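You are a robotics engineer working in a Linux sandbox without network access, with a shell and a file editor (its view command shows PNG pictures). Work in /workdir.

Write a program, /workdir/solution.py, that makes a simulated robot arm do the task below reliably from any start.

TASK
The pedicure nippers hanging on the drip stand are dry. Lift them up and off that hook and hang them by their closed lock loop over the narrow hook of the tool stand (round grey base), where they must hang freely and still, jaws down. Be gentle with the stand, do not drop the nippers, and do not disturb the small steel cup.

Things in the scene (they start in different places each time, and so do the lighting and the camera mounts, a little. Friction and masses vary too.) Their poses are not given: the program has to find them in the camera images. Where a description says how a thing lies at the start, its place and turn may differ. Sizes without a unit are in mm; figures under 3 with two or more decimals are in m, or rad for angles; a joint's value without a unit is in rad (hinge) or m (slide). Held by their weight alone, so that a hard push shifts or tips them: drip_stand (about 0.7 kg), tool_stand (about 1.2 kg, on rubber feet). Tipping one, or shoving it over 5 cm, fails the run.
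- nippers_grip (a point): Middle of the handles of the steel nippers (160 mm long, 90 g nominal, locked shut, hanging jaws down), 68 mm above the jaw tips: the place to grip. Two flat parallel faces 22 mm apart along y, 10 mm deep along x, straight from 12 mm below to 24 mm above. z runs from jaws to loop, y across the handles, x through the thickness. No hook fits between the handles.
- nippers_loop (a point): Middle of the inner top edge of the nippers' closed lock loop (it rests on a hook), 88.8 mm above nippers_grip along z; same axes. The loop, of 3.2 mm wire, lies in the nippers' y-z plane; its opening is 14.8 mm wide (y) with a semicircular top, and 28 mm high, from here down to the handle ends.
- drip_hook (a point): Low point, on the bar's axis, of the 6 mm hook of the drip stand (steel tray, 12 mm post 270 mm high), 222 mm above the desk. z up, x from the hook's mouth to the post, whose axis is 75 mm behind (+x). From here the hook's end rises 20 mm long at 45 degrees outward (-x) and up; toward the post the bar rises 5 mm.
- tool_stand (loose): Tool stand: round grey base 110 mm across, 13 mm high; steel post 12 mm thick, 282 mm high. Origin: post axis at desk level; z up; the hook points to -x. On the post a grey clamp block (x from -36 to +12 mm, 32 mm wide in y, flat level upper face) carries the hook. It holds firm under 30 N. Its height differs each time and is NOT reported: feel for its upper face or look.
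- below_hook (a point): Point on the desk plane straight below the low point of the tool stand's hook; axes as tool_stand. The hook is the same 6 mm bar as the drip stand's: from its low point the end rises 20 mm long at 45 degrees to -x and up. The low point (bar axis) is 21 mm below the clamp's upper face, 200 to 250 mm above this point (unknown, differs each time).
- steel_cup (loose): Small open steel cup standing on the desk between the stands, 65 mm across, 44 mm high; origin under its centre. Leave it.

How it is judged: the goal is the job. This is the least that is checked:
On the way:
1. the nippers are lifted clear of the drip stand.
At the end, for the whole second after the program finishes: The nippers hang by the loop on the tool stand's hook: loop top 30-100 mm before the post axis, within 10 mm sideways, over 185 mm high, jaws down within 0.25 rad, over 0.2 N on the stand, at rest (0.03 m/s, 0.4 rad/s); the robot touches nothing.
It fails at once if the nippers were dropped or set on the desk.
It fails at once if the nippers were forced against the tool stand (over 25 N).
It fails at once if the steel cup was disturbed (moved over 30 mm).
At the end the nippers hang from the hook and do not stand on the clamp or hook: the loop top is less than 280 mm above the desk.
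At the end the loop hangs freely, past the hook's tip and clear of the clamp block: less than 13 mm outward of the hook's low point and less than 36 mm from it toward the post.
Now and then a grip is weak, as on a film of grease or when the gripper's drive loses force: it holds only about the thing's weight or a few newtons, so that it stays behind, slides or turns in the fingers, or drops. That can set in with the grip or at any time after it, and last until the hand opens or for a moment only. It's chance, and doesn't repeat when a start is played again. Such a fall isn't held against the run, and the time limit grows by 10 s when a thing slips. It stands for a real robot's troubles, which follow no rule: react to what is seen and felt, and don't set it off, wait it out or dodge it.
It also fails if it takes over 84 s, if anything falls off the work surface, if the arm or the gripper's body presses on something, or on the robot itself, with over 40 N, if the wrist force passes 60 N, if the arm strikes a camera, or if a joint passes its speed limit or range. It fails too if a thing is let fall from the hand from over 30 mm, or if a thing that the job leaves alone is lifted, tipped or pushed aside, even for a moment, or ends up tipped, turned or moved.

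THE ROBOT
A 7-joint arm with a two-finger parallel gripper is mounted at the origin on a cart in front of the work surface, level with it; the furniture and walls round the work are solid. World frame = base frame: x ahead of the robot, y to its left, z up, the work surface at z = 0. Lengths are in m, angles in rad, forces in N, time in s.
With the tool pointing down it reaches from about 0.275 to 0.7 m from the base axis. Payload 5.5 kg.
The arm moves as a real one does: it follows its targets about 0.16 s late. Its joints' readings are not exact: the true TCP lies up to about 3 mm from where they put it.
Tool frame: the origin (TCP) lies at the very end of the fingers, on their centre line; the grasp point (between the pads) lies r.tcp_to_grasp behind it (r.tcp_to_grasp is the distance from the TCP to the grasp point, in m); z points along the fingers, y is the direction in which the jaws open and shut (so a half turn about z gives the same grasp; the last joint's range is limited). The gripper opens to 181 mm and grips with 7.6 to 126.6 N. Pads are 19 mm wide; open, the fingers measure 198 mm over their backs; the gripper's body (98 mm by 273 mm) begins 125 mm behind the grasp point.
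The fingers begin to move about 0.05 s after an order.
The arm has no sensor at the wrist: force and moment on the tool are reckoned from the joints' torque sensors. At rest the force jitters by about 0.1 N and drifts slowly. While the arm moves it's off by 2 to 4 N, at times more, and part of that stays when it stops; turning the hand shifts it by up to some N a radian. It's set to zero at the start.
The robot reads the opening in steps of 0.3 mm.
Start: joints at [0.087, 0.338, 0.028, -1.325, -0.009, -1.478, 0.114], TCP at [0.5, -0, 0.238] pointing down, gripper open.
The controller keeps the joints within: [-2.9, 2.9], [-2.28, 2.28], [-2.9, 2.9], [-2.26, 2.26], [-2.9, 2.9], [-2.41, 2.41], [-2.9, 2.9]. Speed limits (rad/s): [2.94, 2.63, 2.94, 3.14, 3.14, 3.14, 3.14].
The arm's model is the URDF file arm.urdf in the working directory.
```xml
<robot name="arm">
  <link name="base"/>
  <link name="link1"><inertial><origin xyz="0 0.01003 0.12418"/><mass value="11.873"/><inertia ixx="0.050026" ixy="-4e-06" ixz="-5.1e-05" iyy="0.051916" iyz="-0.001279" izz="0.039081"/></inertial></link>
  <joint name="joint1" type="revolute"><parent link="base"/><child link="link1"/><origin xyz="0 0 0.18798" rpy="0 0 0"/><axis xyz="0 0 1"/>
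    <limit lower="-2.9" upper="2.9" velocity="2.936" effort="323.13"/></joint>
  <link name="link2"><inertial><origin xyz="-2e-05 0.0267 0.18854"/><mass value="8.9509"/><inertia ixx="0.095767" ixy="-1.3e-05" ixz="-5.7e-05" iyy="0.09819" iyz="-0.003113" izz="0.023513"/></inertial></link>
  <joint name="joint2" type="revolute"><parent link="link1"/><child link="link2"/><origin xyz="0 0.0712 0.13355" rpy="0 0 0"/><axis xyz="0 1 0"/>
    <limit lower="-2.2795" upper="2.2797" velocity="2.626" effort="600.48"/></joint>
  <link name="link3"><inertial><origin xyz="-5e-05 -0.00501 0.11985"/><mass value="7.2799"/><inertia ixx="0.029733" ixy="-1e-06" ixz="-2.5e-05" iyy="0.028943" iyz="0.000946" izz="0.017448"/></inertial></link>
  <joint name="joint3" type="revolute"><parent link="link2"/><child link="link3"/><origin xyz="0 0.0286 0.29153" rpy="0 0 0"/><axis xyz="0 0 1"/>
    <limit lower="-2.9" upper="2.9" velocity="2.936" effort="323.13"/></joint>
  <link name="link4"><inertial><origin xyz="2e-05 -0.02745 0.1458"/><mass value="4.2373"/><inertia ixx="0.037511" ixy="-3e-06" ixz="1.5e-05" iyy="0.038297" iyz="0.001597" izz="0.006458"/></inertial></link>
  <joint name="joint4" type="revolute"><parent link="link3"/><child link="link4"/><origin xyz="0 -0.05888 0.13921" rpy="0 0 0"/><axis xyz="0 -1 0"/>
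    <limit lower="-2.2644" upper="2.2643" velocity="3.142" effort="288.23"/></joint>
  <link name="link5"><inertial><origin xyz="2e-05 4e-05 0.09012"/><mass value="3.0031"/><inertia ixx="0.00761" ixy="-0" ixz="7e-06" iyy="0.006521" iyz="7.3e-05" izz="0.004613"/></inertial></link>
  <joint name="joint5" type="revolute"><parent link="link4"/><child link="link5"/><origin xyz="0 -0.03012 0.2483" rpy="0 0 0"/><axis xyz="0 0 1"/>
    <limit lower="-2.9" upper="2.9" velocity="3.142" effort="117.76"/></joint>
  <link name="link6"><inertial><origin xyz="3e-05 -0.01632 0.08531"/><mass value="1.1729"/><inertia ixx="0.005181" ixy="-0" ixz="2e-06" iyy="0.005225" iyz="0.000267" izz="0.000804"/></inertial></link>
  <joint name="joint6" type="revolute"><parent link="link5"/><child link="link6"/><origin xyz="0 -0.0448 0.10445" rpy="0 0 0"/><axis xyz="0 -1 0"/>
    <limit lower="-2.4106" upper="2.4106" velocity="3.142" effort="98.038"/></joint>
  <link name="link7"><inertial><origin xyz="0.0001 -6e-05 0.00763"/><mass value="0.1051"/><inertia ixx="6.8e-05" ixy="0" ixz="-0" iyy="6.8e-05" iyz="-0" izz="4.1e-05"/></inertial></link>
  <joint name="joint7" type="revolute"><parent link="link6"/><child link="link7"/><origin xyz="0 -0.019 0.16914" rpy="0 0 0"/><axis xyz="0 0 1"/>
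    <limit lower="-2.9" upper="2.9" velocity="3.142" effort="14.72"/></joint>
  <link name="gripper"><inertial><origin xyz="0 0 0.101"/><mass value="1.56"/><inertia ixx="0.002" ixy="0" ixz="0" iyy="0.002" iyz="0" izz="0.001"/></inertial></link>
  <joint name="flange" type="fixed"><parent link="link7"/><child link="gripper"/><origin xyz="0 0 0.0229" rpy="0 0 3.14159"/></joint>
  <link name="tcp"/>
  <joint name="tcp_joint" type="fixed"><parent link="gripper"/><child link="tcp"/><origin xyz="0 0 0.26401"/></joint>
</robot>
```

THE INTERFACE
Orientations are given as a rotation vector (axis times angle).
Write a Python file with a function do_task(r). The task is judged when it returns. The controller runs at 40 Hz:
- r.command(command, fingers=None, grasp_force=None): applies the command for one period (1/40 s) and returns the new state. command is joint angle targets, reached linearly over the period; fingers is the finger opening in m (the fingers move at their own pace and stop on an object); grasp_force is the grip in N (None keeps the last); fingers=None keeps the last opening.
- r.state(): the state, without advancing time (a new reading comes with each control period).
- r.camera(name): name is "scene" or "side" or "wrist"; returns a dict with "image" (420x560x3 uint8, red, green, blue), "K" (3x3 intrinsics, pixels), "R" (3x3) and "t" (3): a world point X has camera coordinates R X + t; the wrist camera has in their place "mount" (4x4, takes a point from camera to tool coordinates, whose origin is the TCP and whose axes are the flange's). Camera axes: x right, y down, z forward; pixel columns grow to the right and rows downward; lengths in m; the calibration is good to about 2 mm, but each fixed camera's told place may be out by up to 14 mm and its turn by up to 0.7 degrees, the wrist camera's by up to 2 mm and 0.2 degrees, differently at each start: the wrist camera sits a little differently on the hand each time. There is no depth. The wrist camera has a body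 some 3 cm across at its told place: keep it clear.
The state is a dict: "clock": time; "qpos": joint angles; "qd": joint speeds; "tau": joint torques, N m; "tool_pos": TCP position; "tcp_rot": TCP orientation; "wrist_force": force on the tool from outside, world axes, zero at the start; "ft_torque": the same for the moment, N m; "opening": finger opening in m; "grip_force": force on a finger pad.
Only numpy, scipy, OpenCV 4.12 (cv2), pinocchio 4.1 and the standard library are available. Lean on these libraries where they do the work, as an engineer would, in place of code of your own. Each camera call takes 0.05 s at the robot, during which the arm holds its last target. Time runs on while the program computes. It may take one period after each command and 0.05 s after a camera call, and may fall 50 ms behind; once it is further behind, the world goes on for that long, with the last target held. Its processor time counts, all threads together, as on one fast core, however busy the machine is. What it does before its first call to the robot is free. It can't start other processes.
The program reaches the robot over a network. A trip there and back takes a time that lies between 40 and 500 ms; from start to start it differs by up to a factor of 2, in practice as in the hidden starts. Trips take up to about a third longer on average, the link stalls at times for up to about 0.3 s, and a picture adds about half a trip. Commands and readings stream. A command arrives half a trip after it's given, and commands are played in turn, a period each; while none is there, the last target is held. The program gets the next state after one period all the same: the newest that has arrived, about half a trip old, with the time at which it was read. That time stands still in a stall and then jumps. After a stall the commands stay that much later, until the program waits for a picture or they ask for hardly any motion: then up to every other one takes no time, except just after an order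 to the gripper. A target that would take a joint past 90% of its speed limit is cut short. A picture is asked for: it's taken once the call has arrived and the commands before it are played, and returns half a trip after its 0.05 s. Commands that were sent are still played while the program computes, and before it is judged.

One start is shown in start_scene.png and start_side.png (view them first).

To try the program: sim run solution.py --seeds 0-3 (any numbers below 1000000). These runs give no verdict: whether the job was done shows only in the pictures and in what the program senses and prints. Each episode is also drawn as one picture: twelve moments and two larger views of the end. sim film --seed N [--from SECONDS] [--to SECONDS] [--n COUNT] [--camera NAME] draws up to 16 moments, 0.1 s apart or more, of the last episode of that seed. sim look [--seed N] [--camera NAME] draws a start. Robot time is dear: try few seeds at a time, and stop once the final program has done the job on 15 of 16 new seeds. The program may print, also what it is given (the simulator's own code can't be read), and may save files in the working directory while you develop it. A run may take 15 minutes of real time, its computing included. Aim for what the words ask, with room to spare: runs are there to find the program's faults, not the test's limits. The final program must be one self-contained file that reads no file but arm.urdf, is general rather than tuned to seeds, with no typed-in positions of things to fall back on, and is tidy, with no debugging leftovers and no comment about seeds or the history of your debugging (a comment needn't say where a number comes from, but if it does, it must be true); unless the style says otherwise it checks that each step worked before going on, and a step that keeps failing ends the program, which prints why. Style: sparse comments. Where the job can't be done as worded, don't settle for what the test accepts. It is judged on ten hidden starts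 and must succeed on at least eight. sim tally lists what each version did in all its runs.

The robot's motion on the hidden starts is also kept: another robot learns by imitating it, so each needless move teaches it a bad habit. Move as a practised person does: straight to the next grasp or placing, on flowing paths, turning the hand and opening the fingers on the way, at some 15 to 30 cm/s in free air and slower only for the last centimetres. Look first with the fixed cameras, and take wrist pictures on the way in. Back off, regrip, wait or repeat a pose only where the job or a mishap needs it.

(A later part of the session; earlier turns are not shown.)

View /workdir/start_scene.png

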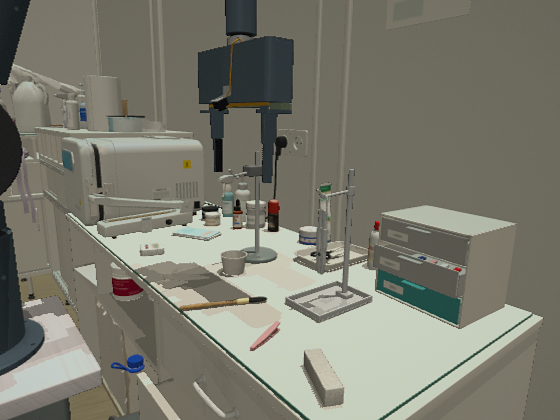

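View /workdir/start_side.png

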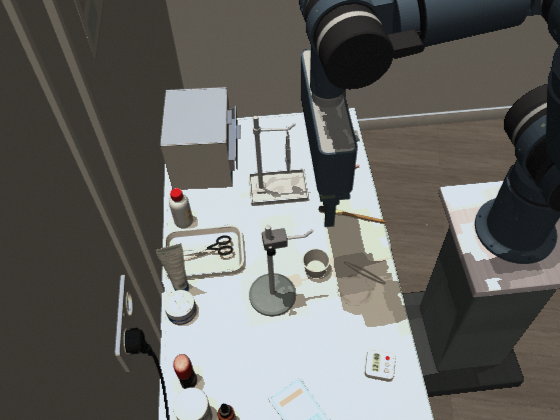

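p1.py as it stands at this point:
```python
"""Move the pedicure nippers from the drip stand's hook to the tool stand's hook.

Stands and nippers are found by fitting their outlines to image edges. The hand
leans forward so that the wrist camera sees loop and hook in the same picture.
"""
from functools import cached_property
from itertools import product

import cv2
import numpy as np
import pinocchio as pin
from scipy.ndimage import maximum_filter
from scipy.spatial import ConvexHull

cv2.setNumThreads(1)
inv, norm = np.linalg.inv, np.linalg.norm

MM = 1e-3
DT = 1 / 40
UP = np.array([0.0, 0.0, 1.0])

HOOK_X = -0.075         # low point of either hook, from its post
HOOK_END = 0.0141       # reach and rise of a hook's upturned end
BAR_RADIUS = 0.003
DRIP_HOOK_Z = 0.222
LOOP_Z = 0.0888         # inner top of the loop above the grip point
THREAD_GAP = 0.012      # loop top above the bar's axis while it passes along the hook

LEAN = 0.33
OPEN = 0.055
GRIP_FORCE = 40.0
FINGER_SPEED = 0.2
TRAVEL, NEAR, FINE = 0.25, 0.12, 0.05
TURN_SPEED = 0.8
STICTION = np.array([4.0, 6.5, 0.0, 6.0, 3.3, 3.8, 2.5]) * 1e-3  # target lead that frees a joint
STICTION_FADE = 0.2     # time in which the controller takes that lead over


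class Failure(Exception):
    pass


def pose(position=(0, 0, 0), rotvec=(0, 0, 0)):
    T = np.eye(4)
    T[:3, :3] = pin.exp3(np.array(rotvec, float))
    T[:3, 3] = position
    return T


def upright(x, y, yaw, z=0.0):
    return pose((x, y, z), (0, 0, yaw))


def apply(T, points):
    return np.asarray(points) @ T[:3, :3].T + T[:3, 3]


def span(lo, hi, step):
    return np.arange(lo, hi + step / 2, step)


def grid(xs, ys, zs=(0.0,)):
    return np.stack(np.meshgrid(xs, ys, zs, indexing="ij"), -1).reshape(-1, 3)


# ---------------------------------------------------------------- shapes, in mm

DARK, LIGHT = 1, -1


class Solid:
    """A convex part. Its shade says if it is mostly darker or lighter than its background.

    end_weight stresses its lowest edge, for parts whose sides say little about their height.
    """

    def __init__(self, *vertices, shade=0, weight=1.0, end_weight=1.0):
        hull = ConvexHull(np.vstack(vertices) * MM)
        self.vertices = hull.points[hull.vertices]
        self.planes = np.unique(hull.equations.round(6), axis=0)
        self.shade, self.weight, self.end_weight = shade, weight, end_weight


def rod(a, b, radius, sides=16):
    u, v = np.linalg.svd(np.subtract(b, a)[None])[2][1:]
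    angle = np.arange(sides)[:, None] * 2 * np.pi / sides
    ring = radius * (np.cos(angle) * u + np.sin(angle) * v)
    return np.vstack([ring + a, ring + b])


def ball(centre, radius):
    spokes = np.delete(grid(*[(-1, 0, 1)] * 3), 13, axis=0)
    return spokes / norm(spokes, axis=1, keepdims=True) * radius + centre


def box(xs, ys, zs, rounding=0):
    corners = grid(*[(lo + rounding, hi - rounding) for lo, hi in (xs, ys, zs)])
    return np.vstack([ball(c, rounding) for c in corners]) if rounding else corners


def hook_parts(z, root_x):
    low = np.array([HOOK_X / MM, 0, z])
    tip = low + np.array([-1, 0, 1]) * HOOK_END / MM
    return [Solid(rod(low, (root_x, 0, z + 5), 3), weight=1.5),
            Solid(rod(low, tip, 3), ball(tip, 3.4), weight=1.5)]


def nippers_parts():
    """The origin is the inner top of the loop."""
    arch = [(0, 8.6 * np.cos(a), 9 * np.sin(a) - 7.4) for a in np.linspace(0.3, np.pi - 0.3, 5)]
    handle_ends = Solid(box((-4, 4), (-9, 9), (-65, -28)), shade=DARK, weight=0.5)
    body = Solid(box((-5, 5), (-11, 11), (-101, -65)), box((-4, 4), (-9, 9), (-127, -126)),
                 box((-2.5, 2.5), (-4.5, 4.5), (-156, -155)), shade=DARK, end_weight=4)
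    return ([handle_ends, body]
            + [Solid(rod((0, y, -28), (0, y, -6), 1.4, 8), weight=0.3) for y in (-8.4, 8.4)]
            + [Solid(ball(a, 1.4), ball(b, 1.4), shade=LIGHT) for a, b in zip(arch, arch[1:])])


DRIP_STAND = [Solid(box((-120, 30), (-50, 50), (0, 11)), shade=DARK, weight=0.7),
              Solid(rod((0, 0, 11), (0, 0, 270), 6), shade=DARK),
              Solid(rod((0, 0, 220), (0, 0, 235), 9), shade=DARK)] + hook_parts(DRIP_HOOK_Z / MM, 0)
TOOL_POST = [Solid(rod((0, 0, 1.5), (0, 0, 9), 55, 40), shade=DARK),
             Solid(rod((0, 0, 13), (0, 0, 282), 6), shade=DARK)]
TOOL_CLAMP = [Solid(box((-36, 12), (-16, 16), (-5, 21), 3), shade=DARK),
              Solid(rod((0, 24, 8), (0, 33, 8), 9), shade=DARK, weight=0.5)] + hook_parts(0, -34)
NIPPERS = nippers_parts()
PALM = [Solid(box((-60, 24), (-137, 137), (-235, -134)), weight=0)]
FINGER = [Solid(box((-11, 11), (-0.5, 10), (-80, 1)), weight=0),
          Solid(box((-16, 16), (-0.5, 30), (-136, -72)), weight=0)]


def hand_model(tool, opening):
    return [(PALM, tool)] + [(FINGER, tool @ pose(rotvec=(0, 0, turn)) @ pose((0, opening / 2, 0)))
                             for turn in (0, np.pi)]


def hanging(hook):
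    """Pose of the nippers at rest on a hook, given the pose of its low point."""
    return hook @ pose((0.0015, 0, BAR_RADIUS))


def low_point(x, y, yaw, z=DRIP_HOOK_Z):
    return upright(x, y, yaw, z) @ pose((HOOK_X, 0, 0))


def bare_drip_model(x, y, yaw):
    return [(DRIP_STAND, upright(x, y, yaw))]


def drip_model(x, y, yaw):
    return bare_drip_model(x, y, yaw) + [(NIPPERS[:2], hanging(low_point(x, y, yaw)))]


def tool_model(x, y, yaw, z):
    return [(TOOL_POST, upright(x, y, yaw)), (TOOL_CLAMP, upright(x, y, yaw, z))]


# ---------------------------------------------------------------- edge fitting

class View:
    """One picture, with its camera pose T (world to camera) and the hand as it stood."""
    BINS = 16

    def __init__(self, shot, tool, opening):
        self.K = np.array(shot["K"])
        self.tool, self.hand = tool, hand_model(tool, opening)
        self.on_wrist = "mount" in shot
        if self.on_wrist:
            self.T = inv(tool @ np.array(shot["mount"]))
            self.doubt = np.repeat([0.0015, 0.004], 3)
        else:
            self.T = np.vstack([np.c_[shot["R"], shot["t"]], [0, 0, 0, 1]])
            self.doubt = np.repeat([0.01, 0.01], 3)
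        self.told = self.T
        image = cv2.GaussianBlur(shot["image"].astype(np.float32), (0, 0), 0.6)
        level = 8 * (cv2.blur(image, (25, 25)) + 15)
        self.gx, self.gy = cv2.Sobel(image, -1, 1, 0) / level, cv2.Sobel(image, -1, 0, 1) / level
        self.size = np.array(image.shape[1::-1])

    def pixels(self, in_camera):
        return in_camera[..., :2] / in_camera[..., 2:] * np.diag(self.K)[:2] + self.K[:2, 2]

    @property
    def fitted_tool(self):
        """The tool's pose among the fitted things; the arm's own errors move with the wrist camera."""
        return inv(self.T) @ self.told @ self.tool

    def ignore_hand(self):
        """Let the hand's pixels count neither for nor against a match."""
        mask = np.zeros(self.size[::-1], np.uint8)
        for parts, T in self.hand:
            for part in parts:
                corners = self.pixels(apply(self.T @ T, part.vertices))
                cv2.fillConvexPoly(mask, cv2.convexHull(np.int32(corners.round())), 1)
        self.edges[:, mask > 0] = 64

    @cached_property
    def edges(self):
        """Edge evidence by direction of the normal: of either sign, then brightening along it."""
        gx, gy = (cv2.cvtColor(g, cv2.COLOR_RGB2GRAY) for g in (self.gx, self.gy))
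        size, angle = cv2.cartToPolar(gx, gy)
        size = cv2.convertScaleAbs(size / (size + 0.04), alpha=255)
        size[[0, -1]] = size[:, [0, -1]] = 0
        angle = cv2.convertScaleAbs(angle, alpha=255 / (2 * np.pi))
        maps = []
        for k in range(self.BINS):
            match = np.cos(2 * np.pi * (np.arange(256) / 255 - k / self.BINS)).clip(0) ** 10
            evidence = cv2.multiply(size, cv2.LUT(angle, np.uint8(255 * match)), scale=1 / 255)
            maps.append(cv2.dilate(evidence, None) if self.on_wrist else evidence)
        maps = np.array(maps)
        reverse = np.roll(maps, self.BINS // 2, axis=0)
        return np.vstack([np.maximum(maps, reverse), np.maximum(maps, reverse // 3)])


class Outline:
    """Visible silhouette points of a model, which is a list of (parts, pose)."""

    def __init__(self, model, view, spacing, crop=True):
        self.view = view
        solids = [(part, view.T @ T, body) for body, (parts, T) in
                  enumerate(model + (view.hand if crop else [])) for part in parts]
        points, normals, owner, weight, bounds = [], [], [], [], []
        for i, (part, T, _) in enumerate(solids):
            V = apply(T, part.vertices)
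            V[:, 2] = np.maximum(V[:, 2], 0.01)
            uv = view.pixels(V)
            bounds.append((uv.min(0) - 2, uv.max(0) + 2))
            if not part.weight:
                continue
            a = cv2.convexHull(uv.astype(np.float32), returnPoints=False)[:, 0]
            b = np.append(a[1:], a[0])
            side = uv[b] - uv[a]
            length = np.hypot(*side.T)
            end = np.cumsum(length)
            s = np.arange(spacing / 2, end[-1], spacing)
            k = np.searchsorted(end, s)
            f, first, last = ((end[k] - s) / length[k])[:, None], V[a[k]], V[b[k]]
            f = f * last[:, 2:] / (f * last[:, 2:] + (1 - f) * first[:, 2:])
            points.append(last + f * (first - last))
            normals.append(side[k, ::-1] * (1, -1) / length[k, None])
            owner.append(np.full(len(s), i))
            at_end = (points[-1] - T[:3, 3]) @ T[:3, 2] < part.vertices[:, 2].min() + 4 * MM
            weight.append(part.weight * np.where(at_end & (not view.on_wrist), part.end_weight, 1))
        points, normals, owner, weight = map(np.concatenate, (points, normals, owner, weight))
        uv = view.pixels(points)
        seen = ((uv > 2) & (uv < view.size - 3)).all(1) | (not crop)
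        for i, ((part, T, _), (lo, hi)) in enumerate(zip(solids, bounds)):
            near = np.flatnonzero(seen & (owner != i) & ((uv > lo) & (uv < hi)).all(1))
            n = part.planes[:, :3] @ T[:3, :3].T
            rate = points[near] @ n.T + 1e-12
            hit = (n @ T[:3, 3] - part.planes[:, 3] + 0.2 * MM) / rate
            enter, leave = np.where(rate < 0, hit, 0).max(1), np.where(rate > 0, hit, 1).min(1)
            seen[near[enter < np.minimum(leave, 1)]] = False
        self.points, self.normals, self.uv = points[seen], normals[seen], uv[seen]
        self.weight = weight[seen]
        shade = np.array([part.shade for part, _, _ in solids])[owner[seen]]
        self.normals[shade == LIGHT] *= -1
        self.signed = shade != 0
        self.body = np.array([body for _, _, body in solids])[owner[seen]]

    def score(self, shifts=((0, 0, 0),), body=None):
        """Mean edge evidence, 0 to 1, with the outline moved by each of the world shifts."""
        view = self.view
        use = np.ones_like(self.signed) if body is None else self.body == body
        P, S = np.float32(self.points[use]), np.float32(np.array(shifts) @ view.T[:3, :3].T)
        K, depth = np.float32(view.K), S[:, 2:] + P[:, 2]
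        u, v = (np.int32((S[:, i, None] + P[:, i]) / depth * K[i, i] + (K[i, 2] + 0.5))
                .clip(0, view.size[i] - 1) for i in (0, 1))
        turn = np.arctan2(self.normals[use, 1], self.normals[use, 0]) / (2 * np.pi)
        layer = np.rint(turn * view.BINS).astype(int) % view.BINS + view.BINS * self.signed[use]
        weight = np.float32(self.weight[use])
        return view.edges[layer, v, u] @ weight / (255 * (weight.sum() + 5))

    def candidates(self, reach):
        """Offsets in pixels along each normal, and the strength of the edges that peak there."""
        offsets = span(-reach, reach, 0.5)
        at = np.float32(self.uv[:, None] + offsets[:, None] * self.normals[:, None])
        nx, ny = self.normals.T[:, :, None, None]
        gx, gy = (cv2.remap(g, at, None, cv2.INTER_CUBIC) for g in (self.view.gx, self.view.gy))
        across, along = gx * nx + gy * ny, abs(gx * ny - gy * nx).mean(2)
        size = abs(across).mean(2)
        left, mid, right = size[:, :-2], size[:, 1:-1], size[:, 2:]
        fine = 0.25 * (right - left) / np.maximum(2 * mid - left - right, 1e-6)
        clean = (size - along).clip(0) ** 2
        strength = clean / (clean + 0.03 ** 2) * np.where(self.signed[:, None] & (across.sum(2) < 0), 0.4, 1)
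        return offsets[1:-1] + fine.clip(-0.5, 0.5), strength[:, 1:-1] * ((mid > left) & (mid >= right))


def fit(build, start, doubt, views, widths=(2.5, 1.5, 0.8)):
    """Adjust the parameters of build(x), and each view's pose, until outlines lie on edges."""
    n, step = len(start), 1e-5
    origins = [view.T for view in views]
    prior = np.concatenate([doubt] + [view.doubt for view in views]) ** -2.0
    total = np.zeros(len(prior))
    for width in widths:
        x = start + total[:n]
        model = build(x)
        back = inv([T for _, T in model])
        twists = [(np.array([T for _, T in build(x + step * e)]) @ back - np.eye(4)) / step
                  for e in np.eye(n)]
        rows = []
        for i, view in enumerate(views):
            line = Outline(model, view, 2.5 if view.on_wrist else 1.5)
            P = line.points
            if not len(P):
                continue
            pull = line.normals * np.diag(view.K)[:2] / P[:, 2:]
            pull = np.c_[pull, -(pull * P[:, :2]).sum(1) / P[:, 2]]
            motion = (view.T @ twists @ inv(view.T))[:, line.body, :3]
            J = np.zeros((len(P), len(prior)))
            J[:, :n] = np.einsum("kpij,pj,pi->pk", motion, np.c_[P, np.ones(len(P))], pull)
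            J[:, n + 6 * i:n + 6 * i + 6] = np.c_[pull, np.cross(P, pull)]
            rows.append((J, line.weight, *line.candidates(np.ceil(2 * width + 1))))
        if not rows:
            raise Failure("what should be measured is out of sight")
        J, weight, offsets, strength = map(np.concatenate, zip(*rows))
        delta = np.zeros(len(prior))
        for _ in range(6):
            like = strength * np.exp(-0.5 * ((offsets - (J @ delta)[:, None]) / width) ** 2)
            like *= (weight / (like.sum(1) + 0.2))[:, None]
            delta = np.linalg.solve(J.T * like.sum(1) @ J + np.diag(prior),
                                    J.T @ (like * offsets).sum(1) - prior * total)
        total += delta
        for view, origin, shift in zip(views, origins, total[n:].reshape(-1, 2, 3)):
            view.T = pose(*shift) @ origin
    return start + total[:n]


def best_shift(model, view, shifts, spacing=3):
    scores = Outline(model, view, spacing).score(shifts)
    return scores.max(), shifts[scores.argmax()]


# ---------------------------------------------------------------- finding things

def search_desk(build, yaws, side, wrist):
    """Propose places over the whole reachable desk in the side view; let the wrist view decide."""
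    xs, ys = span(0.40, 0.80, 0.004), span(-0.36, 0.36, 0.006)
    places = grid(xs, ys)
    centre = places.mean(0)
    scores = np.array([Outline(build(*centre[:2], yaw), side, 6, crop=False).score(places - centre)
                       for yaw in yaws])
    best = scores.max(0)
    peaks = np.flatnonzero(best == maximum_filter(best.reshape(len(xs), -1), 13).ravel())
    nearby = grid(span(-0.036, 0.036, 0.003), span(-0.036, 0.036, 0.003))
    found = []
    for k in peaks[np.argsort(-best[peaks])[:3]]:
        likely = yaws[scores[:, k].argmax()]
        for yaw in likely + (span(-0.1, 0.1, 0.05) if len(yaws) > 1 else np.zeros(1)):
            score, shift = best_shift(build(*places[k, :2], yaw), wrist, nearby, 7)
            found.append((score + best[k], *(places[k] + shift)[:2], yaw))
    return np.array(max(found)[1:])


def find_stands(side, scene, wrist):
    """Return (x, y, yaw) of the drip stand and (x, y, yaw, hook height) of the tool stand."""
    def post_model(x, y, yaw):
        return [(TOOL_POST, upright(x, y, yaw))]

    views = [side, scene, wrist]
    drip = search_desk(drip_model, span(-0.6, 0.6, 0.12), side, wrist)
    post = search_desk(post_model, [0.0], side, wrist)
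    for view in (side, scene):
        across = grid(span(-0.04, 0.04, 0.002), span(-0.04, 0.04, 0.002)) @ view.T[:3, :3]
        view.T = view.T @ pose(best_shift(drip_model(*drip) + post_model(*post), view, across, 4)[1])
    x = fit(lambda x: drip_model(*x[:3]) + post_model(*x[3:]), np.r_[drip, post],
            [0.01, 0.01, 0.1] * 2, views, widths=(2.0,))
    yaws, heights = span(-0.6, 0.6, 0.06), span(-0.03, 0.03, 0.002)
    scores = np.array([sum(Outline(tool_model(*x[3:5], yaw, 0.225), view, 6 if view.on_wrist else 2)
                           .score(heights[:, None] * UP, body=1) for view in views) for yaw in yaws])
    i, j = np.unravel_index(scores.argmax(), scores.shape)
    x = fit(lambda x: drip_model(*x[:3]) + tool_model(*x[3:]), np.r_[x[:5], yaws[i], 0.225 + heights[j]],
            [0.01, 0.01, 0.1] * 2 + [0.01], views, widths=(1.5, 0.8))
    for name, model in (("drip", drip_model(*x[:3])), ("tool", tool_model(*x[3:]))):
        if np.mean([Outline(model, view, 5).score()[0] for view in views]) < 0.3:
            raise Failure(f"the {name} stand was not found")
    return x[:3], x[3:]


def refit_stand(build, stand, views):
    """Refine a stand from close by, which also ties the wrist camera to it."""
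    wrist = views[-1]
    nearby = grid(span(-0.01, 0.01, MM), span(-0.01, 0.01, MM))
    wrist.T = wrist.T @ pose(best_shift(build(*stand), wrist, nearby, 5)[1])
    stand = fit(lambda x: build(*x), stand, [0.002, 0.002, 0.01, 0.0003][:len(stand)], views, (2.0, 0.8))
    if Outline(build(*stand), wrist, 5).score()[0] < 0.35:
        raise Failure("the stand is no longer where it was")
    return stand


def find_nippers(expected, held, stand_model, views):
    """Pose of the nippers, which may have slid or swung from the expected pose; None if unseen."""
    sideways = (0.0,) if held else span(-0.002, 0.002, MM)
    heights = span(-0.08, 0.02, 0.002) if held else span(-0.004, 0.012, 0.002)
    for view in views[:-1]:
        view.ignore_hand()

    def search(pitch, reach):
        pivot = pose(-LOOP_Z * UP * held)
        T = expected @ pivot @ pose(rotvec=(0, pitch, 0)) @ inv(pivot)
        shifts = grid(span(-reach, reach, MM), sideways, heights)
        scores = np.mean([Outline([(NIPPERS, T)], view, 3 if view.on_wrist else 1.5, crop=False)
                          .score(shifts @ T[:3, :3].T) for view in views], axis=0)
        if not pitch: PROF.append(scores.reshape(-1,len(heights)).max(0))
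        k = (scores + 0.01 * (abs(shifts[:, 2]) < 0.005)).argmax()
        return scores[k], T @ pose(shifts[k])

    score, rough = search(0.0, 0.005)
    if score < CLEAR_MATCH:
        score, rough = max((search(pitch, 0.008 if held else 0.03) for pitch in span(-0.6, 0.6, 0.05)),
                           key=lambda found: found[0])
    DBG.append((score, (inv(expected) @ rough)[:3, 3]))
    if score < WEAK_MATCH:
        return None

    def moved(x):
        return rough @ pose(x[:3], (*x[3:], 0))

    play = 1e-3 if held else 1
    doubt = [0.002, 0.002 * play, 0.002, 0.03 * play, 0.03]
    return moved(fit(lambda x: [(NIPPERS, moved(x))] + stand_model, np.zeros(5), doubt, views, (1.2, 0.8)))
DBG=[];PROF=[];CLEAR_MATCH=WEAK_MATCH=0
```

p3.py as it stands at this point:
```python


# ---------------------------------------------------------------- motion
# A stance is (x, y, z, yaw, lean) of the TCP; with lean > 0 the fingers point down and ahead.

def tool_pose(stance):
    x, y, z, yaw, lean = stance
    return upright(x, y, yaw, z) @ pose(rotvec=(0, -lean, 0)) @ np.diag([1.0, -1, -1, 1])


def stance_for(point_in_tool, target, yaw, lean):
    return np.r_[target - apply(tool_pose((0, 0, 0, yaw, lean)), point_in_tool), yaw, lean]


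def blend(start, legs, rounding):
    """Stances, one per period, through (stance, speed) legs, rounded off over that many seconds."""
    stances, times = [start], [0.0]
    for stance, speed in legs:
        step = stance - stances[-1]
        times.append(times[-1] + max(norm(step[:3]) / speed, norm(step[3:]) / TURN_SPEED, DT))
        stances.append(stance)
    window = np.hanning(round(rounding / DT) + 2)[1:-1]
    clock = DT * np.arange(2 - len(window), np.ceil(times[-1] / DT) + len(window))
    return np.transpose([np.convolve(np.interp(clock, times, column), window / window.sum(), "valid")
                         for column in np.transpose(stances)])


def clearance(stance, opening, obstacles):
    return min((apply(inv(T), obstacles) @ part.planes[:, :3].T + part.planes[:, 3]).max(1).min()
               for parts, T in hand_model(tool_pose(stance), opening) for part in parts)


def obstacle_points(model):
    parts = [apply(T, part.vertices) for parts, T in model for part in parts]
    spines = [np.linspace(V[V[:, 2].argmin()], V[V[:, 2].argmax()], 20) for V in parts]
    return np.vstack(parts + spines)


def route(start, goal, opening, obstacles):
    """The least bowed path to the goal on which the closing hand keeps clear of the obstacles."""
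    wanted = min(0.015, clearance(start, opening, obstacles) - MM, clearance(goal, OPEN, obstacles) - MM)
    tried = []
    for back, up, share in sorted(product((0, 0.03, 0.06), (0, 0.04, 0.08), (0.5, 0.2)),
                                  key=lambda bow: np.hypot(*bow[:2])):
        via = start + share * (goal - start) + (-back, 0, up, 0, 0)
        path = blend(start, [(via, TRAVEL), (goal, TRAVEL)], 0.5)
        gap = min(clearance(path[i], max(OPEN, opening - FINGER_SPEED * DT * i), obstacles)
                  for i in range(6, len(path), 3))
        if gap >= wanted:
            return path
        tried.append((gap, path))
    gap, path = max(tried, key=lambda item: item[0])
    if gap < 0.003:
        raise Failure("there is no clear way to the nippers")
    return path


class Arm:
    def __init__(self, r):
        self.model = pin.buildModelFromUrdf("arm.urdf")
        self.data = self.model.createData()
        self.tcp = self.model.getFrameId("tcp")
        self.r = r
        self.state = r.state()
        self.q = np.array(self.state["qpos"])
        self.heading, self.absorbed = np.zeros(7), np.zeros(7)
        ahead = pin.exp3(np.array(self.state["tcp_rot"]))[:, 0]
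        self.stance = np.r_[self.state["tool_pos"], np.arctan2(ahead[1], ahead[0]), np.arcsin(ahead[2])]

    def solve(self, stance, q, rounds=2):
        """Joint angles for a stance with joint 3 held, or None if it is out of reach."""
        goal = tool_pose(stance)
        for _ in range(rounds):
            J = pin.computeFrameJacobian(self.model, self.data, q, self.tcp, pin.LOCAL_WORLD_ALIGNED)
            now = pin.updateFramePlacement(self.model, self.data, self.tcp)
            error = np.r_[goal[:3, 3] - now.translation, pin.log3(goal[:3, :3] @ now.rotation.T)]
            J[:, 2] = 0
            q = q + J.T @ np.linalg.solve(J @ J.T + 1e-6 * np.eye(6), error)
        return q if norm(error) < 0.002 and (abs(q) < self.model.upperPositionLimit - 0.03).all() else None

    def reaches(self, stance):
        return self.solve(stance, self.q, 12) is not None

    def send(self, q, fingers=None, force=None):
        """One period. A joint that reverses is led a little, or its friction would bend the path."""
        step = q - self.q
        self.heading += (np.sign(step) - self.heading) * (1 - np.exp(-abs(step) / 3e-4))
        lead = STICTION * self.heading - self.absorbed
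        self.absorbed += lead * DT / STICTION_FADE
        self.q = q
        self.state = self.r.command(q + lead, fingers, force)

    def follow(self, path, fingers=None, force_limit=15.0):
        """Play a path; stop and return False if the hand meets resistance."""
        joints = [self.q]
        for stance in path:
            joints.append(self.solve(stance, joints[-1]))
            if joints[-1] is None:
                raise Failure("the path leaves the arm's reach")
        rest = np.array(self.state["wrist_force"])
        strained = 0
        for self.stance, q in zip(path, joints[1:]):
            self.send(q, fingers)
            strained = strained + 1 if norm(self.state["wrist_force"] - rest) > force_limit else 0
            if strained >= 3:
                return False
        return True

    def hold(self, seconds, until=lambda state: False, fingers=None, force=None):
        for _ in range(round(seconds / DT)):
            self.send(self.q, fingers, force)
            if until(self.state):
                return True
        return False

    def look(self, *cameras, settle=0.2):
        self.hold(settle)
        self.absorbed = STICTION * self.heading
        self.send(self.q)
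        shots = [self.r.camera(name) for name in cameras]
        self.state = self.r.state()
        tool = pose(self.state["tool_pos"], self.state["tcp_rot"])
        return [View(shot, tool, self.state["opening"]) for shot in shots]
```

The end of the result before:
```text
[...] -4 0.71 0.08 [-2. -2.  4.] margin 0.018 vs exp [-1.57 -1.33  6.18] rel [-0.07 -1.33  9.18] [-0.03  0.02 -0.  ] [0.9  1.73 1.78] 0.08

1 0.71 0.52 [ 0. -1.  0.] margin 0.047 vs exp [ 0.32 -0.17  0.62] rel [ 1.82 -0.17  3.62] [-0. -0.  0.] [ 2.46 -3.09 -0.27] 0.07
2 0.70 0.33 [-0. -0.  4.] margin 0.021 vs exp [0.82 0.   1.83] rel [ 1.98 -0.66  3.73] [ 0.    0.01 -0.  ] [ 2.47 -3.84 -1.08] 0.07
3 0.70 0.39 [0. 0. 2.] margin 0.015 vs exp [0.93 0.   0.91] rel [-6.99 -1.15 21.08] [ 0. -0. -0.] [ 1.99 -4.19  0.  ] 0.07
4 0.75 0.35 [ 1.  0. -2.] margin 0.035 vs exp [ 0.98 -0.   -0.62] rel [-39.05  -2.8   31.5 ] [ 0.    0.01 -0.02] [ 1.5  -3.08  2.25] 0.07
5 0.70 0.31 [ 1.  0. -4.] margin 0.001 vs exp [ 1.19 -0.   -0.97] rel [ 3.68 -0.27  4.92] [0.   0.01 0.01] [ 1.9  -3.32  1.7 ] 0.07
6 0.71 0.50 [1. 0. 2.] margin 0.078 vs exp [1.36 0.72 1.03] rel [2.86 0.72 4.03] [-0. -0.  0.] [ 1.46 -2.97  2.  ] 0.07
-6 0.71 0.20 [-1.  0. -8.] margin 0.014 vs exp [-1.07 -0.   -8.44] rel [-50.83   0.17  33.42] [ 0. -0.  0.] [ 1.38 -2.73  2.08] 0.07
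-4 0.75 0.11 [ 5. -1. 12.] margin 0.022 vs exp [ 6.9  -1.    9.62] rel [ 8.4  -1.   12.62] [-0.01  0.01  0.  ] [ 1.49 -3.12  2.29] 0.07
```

```bash
cd /workdir; python3 - <<'E'
s=open('p1.py').read()
s=''.join(l for l in s.splitlines(True) if 'DBG' not in l and 'PROF' not in l)
s=s.replace("\n\n\nclass Failure","\n\nCLEAR_MATCH, WEAK_MATCH = 0.29, 0.24\nTRIES = 4\n\n\nclass Failure")
s=s.replace('''        self.told = self.T
''','''        self.told = self.T
        self.grey = cv2.cvtColor(shot["image"], cv2.COLOR_RGB2GRAY)
''')
m=open('p3.py').read()
a=m.index("    def follow(");b=m.index("    def hold(")
m=m[:a]+'''    def follow(self, path, fingers=None, unless=lambda state: False):
        """Play a path. Stop short and return False if the force on the hand grows, or unless() holds."""
        joints = [self.q]
        for stance in path:
            joints.append(self.solve(stance, joints[-1]))
            if joints[-1] is None:
                raise Failure("the path leaves the arm's reach")
        limit = norm(self.state["wrist_force"]) + FORCE_LIMIT
        strained = 0
        self.trail = [self.stance]
        for self.stance, q in zip(path, joints[1:]):
            self.send(q, fingers)
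            self.trail.append(self.stance)
            strained = strained + 1 if norm(self.state["wrist_force"]) > limit else 0
            if strained >= 3 or unless(self.state):
                return False
        return True

    def move(self, legs, rounding=0.25, **options):
        return self.follow(blend(self.stance, legs, rounding), **options)

'''+m[b:]
m=m.replace("def look(self, *cameras, settle=0.2):",'def look(self, cameras=CAMERAS, settle=0.2):')
s=s.replace("GRIP_FORCE = 40.0\n","GRIP_FORCE = 40.0\nFORCE_LIMIT = 10.0\n").replace("CLEAR_MATCH, WEAK_MATCH = ",'CAMERAS = ("side", "scene", "wrist")\nCLEAR_MATCH, WEAK_MATCH = ').replace("LOOP_Z = 0.0888","HANDLE_WIDTH = 0.022\nLOOP_Z = 0.0888")
t='''

# ---------------------------------------------------------------- the job

def require(success, complaint):
    if not success:
        raise Failure(complaint)


def empty(state):
    return state["opening"] < 0.003


def tilt(T):
    return np.arccos(min(T[2, 2], 1.0))


class Stand:
    def __init__(self, build, place):
        self.build, self.place = build, place
        self.hook = low_point(*place)  # in the arm's own reckoning

    @property
    def model(self):
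        return self.build(*self.place)

    @property
    def yaw(self):
        return self.place[2]


class Job:
    def __init__(self, r):
        self.arm = Arm(r)
        self.pad = -r.tcp_to_grasp * UP
        self.start_views = self.views = self.arm.look(settle=0)
        self.drip, self.tool = map(Stand, (bare_drip_model, tool_model), find_stands(*self.views))
        self.held = None  # pose of the nippers in the tool frame
        self.lean = LEAN
        while self.lean > 0.1 and not all(self.arm.reaches(self.pads_at(stand, -0.06, 0.02))
                                          for stand in (self.drip, self.tool)):
            self.lean -= 0.03

    def pads_at(self, stand, x, z):
        """Stance with the pads that far from the grip point of nippers hanging on this stand."""
        grip = apply(hanging(stand.hook), (x, 0, z - LOOP_Z))
        return stance_for(self.pad, grip, stand.yaw, self.lean)

    def loop_at(self, stand, x, z):
        """Stance with the held loop that far from the hook's low point, as upright as reach allows."""
        lean = np.arctan2(self.held[0, 2], -self.held[2, 2])
        lean = self.lean if abs(lean - self.lean) < 0.04 else np.clip(lean, 0.0, 0.7)
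        while True:
            stance = stance_for(self.held[:3, 3], apply(stand.hook, (x, 0, z)), stand.yaw, lean)
            if lean <= 0.1 or self.arm.reaches(stance):
                return stance
            lean -= 0.03

    def survey(self, stand, cameras=CAMERAS):
        """Measure a stand and the nippers at it. Returns their pose relative to its hook, or None."""
        self.views = self.arm.look(cameras)
        *fixed, wrist = self.views
        for view, calibrated in zip(fixed, self.start_views):
            view.T, view.doubt = calibrated.T, view.doubt / 10
        stand.place = refit_stand(stand.build, stand.place, self.views)
        hook = low_point(*stand.place)
        holding = self.held is not None
        expected = wrist.fitted_tool @ self.held if holding else hanging(hook)
        nippers = find_nippers(expected, holding, stand.model, self.views)
        if holding:
            # Where the pictures are unclear, fingers still on the flat of the handles vouch for the pose.
            if nippers is None and self.gripping():
                nippers = expected
            if nippers is not None:
                self.held = inv(wrist.fitted_tool) @ nippers
        x, y, z = apply(wrist.tool @ inv(wrist.fitted_tool), hook[:3, 3])
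        stand.hook = upright(x, y, stand.yaw, z)
        return None if nippers is None else inv(hook) @ nippers

    def gripping(self):
        state = self.arm.state
        return abs(state["opening"] - HANDLE_WIDTH) < 0.002 and state["grip_force"] > GRIP_FORCE / 2

    def release(self):
        require(self.arm.hold(2.0, lambda state: state["opening"] > 0.035, OPEN), "the hand does not open")
        self.held = None

    def approach(self):
        obstacles = obstacle_points(drip_model(*self.drip.place) + self.tool.model)
        path = route(self.arm.stance, self.pads_at(self.drip, -0.04, 0.035), self.arm.state["opening"],
                     obstacles)
        require(self.arm.follow(path, OPEN), "the hand met something on its way to the nippers")

    def take(self):
        """Grip the nippers and raise the loop halfway up the hook's end, where a slip does no harm."""
        arm, drip, half = self.arm, self.drip, HOOK_END / 2
        for attempt in range(TRIES):
            nippers = self.survey(drip, CAMERAS if attempt else ("wrist",))
            if nippers is None:
                continue
            grip = apply(drip.hook, (nippers[0, 3], 0, BAR_RADIUS - LOOP_Z))
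            require(arm.move([(stance_for(self.pad, grip, drip.yaw, self.lean), NEAR)], 0.3),
                    "the hand met something beside the nippers")
            arm.hold(1.0, lambda state: state["grip_force"] > GRIP_FORCE / 2, 0.0, GRIP_FORCE)
            if self.gripping():
                self.held = inv(tool_pose(arm.stance)) @ upright(*grip[:2], drip.yaw, grip[2] + LOOP_Z)
                free = arm.move([(self.loop_at(drip, 0, THREAD_GAP), FINE),
                                 (self.loop_at(drip, -half, THREAD_GAP + half), FINE)])
                nippers = self.survey(drip)
                raised = nippers is not None and nippers[2, 3] > THREAD_GAP
                if free and raised and tilt(nippers) < 0.1 and self.gripping():
                    return
                if raised or nippers is None:
                    arm.follow(arm.trail[::-1])
            print("The grip did not hold; gripping again.")
            self.release()
        raise Failure("the nippers are not on the drip stand's hook" if nippers is None
                      else "no grip on the nippers held")

    def carry(self):
        """Off the drip hook and over to the tool hook's mouth. False if the nippers stayed behind."""
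        top = THREAD_GAP + HOOK_END
        clear = self.loop_at(self.drip, -0.035, top + 0.004)
        before = self.loop_at(self.tool, -0.04, top + 0.004)
        crest = (clear + before) / 2
        crest[2] = max(clear[2], before[2]) + 0.01
        if self.arm.move([(self.loop_at(self.drip, -HOOK_END, top), FINE), (clear, 0.08),
                          (crest, TRAVEL), (before, TRAVEL)], 0.35, unless=empty):
            return True
        require(empty(self.arm.state), "the nippers caught on something on the way")
        return False

    def thread(self):
        """Pass the loop over the hook and lower it. False if the nippers left the hand beforehand."""
        arm, tool, top = self.arm, self.tool, THREAD_GAP + HOOK_END
        for _ in range(TRIES):
            nippers = self.survey(tool)
            if empty(arm.state):
                return False
            if nippers is None:
                continue
            free = arm.move([(self.loop_at(tool, -HOOK_END - 0.014, top), 0.08),
                             (self.loop_at(tool, -HOOK_END, top), FINE),
                             (self.loop_at(tool, 0, THREAD_GAP), FINE),
                             (self.loop_at(tool, 0.002, BAR_RADIUS + 0.0015), 0.03)])
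            if free:
                nippers = self.survey(tool)
                if empty(arm.state) or (nippers is not None and nippers[2, 3] > -0.004
                                        and -0.01 < nippers[0, 3] < 0.025):
                    return True
            print("The loop missed the hook; trying again.")
            require(arm.follow(arm.trail[::-1]), "the nippers are caught on the tool stand")
        raise Failure("the loop could not be put over the tool stand's hook")

    def let_go(self):
        self.release()
        require(self.arm.move([(self.pads_at(self.tool, -0.055, 0.035), NEAR)], 0.3),
                "the hand met something as it withdrew")
        for _ in range(3 * TRIES):
            nippers = self.survey(self.tool)
            hung = nippers is not None and tilt(nippers) < 0.15 and -0.008 < nippers[0, 3] < 0.03
            if hung and self.still(low_point(*self.tool.place) @ nippers):
                return
        raise Failure("the nippers keep swinging" if hung else "the nippers do not hang on the hook")

    def still(self, nippers):
        first = self.views[-1]
        points = np.float32(Outline([(NIPPERS, nippers)], first, 6).uv)
        for view in self.arm.look(["wrist"] * 3, settle=0):
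            moved = cv2.calcOpticalFlowPyrLK(first.grey, view.grey, points, None, winSize=(11, 11))[0]
            if np.percentile(norm(moved - points, axis=1), 80) > 1.0:
                return False
        return True

    def run(self):
        for _ in range(TRIES):
            self.approach()
            self.take()
            if self.carry() and self.thread():
                self.let_go()
                return
            print("The nippers slipped out of the hand; looking for them on the drip stand.")
            self.release()
        raise Failure("the nippers keep slipping out of the hand")


def do_task(r):
    try:
        Job(r).run()
        print("Done: the nippers hang still on the tool stand's hook.")
    except Failure as why:
        print(f"Stopped: {why}.")
'''
open('solution.py','w').write(s+m+t)
d=open('dev.py').read()
d+='''

_sv=Job.survey
def _survey(self,stand,*a):
    T=_sv(self,stand,*a);s=self.arm.state
    print('%.1f'%s['clock'],'drip' if stand is self.drip else 'tool',None if T is None else ((T[:3,3]*1e3).round(1).tolist(),pin.log3(T[:3,:3]).round(2).tolist()),round(s['opening']*1e3,1),round(s['grip_force'],1))
    return T
Job.survey=_survey
'''
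open('dev.py','w').write(d)
E
cat solution.py dev.py > try2.py; sim run try2.py --seeds 8 | tee o.txt; grep -q Done o.txt && sim run try2.py --seeds 9-13
```

```text
seed 8: ran (13.73 s, 0.83 s of it while the program computed)
  peaks (forces smoothed over 0.04 s; joint_speed as a share of its limit): {'wrist_N': 2.17, 'joint_speed': 0.24}
  printed:
    2.7 drip ([3.3, 1.0, -1.0], [-0.01, 0.01, 0.0]) 55.0 0.0
    5.0 drip ([-9.2, 0.7, 15.5], [-0.0, 0.01, -0.0]) 21.6 39.9
    8.1 tool ([-40.4, 0.0, 38.4], [0.0, 0.01, -0.0]) 21.6 39.9
    10.1 tool ([2.7, -0.7, 3.1], [0.0, 0.02, -0.0]) 21.6 39.9
    11.9 tool ([3.1, 0.2, 1.2], [0.0, 0.01, 0.0]) 55.0 0.0
    Done: the nippers hang still on the tool stand's hook.
    tag 81464 end 12.4167
seed 8 drawn, picture: /workdir/pics/film_31_8.png
1 run
seed 9: ran (12.52 s, 0.78 s of it while the program computed)
  peaks (forces smoothed over 0.04 s; joint_speed as a share of its limit): {'wrist_N': 2.06, 'joint_speed': 0.45}
  printed:
    2.1 drip ([2.0, 0.7, 4.5], [-0.01, 0.0, -0.0]) 55.0 0.0
    4.4 drip ([-6.8, 0.1, 20.6], [-0.0, 0.0, -0.0]) 21.9 40.0
    7.0 tool ([-36.2, -3.8, 31.0], [0.0, 0.01, -0.01]) 21.9 40.0
    8.9 tool ([2.2, 0.4, 3.9], [0.0, 0.0, -0.0]) 21.9 40.0
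    10.7 tool ([1.6, -0.6, 3.4], [-0.0, -0.0, 0.0]) 55.0 0.0
    Done: the nippers hang still on the tool stand's hook.
    tag 79492 end 11.1917
seed 10: ran (16.28 s, 0.92 s of it while the program computed)
  peaks (forces smoothed over 0.04 s; joint_speed as a share of its limit): {'wrist_N': 6.2, 'joint_speed': 0.37}
  printed:
    2.6 drip ([1.1, -0.9, 6.9], [-0.0, -0.0, -0.0]) 55.0 0.0
    5.2 drip ([-8.1, 0.7, 32.4], [-0.01, -0.01, -0.0]) 21.6 39.9
    8.2 tool ([-41.3, 0.7, 25.7], [0.0, 0.0, -0.01]) 21.6 39.9
    10.2 tool ([3.0, -0.8, 3.2], [-0.0, 0.0, -0.0]) 21.6 39.9
    12.0 tool ([2.8, 0.5, 3.2], [-0.01, 0.0, 0.0]) 55.0 0.0
    13.3 tool ([2.6, 0.2, 3.5], [-0.01, 0.0, -0.0]) 55.0 0.0
    14.5 tool ([2.7, 0.3, 3.3], [-0.0, 0.0, -0.0]) 55.0 0.0
    Done: the nippers hang still on the tool stand's hook.
    tag 52678 end 14.95
seed 11: ran (13.96 s, 0.82 s of it while the program computed)
  peaks (forces smoothed over 0.04 s; joint_speed as a share of its limit): {'wrist_N': 2.19, 'joint_speed': 0.4}
  printed:
    2.5 drip ([1.8, 0.2, 2.4], [-0.01, 0.0, 0.0]) 55.0 0.0
    5.2 drip ([-8.3, 0.8, 22.2], [0.01, -0.01, -0.0]) 21.6 40.0
    8.0 tool ([-40.7, 3.4, 35.9], [0.0, 0.01, -0.0]) 21.6 40.0
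    10.1 tool ([2.1, -0.8, 4.8], [0.0, -0.0, -0.0]) 21.6 40.0
    12.0 tool ([2.1, -0.1, 3.6], [-0.0, 0.01, 0.0]) 55.0 0.0
    Done: the nippers hang still on the tool stand's hook.
    tag 79643 end 12.625
seed 12: ran (14.74 s, 0.92 s of it while the program computed)
  peaks (forces smoothed over 0.04 s; joint_speed as a share of its limit): {'wrist_N': 1.97, 'joint_speed': 0.29}
  printed:
    2.6 drip ([1.6, 0.5, 6.1], [-0.01, -0.0, -0.0]) 55.0 0.0
    5.2 drip ([-7.2, 0.1, 20.5], [-0.01, 0.0, -0.0]) 21.6 39.9
    8.2 tool ([-40.3, -2.0, 31.3], [-0.0, 0.01, -0.01]) 21.6 39.9
    10.2 tool ([3.2, 0.6, 1.3], [-0.0, 0.01, -0.0]) 21.6 39.9
    11.9 tool ([3.6, -0.1, 1.1], [-0.01, 0.0, -0.0]) 55.0 0.0
    13.0 tool ([3.7, -0.3, 1.0], [-0.01, 0.0, -0.0]) 55.0 0.0
    Done: the nippers hang still on the tool stand's hook.
    tag 83431 end 13.425
seed 13: ran (13.98 s, 0.68 s of it while the program computed)
  peaks (forces smoothed over 0.04 s; joint_speed as a share of its limit): {'wrist_N': 2.67, 'joint_speed': 0.32}
  printed:
    2.6 drip ([1.1, -0.8, 6.9], [0.01, 0.01, -0.0]) 55.0 0.0
    5.1 drip ([-6.5, 0.3, 20.8], [-0.0, 0.0, -0.0]) 21.6 40.0
    8.1 tool ([-39.9, -2.3, 32.5], [0.0, 0.01, -0.01]) 21.6 40.0
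    10.2 tool ([3.0, 0.4, 3.8], [0.0, 0.01, -0.0]) 21.6 40.0
    12.1 tool ([3.2, 1.0, 1.9], [-0.0, 0.0, -0.0]) 55.0 0.0
    Done: the nippers hang still on the tool stand's hook.
    tag 74641 end 12.65
seed 9 drawn, picture: /workdir/pics/film_36_9.png
seed 10 drawn, picture: /workdir/pics/film_36_10.png
seed 11 drawn, picture: /workdir/pics/film_36_11.png
seed 12 drawn, picture: /workdir/pics/film_36_12.png
seed 13 drawn, picture: /workdir/pics/film_36_13.png
5 run
```

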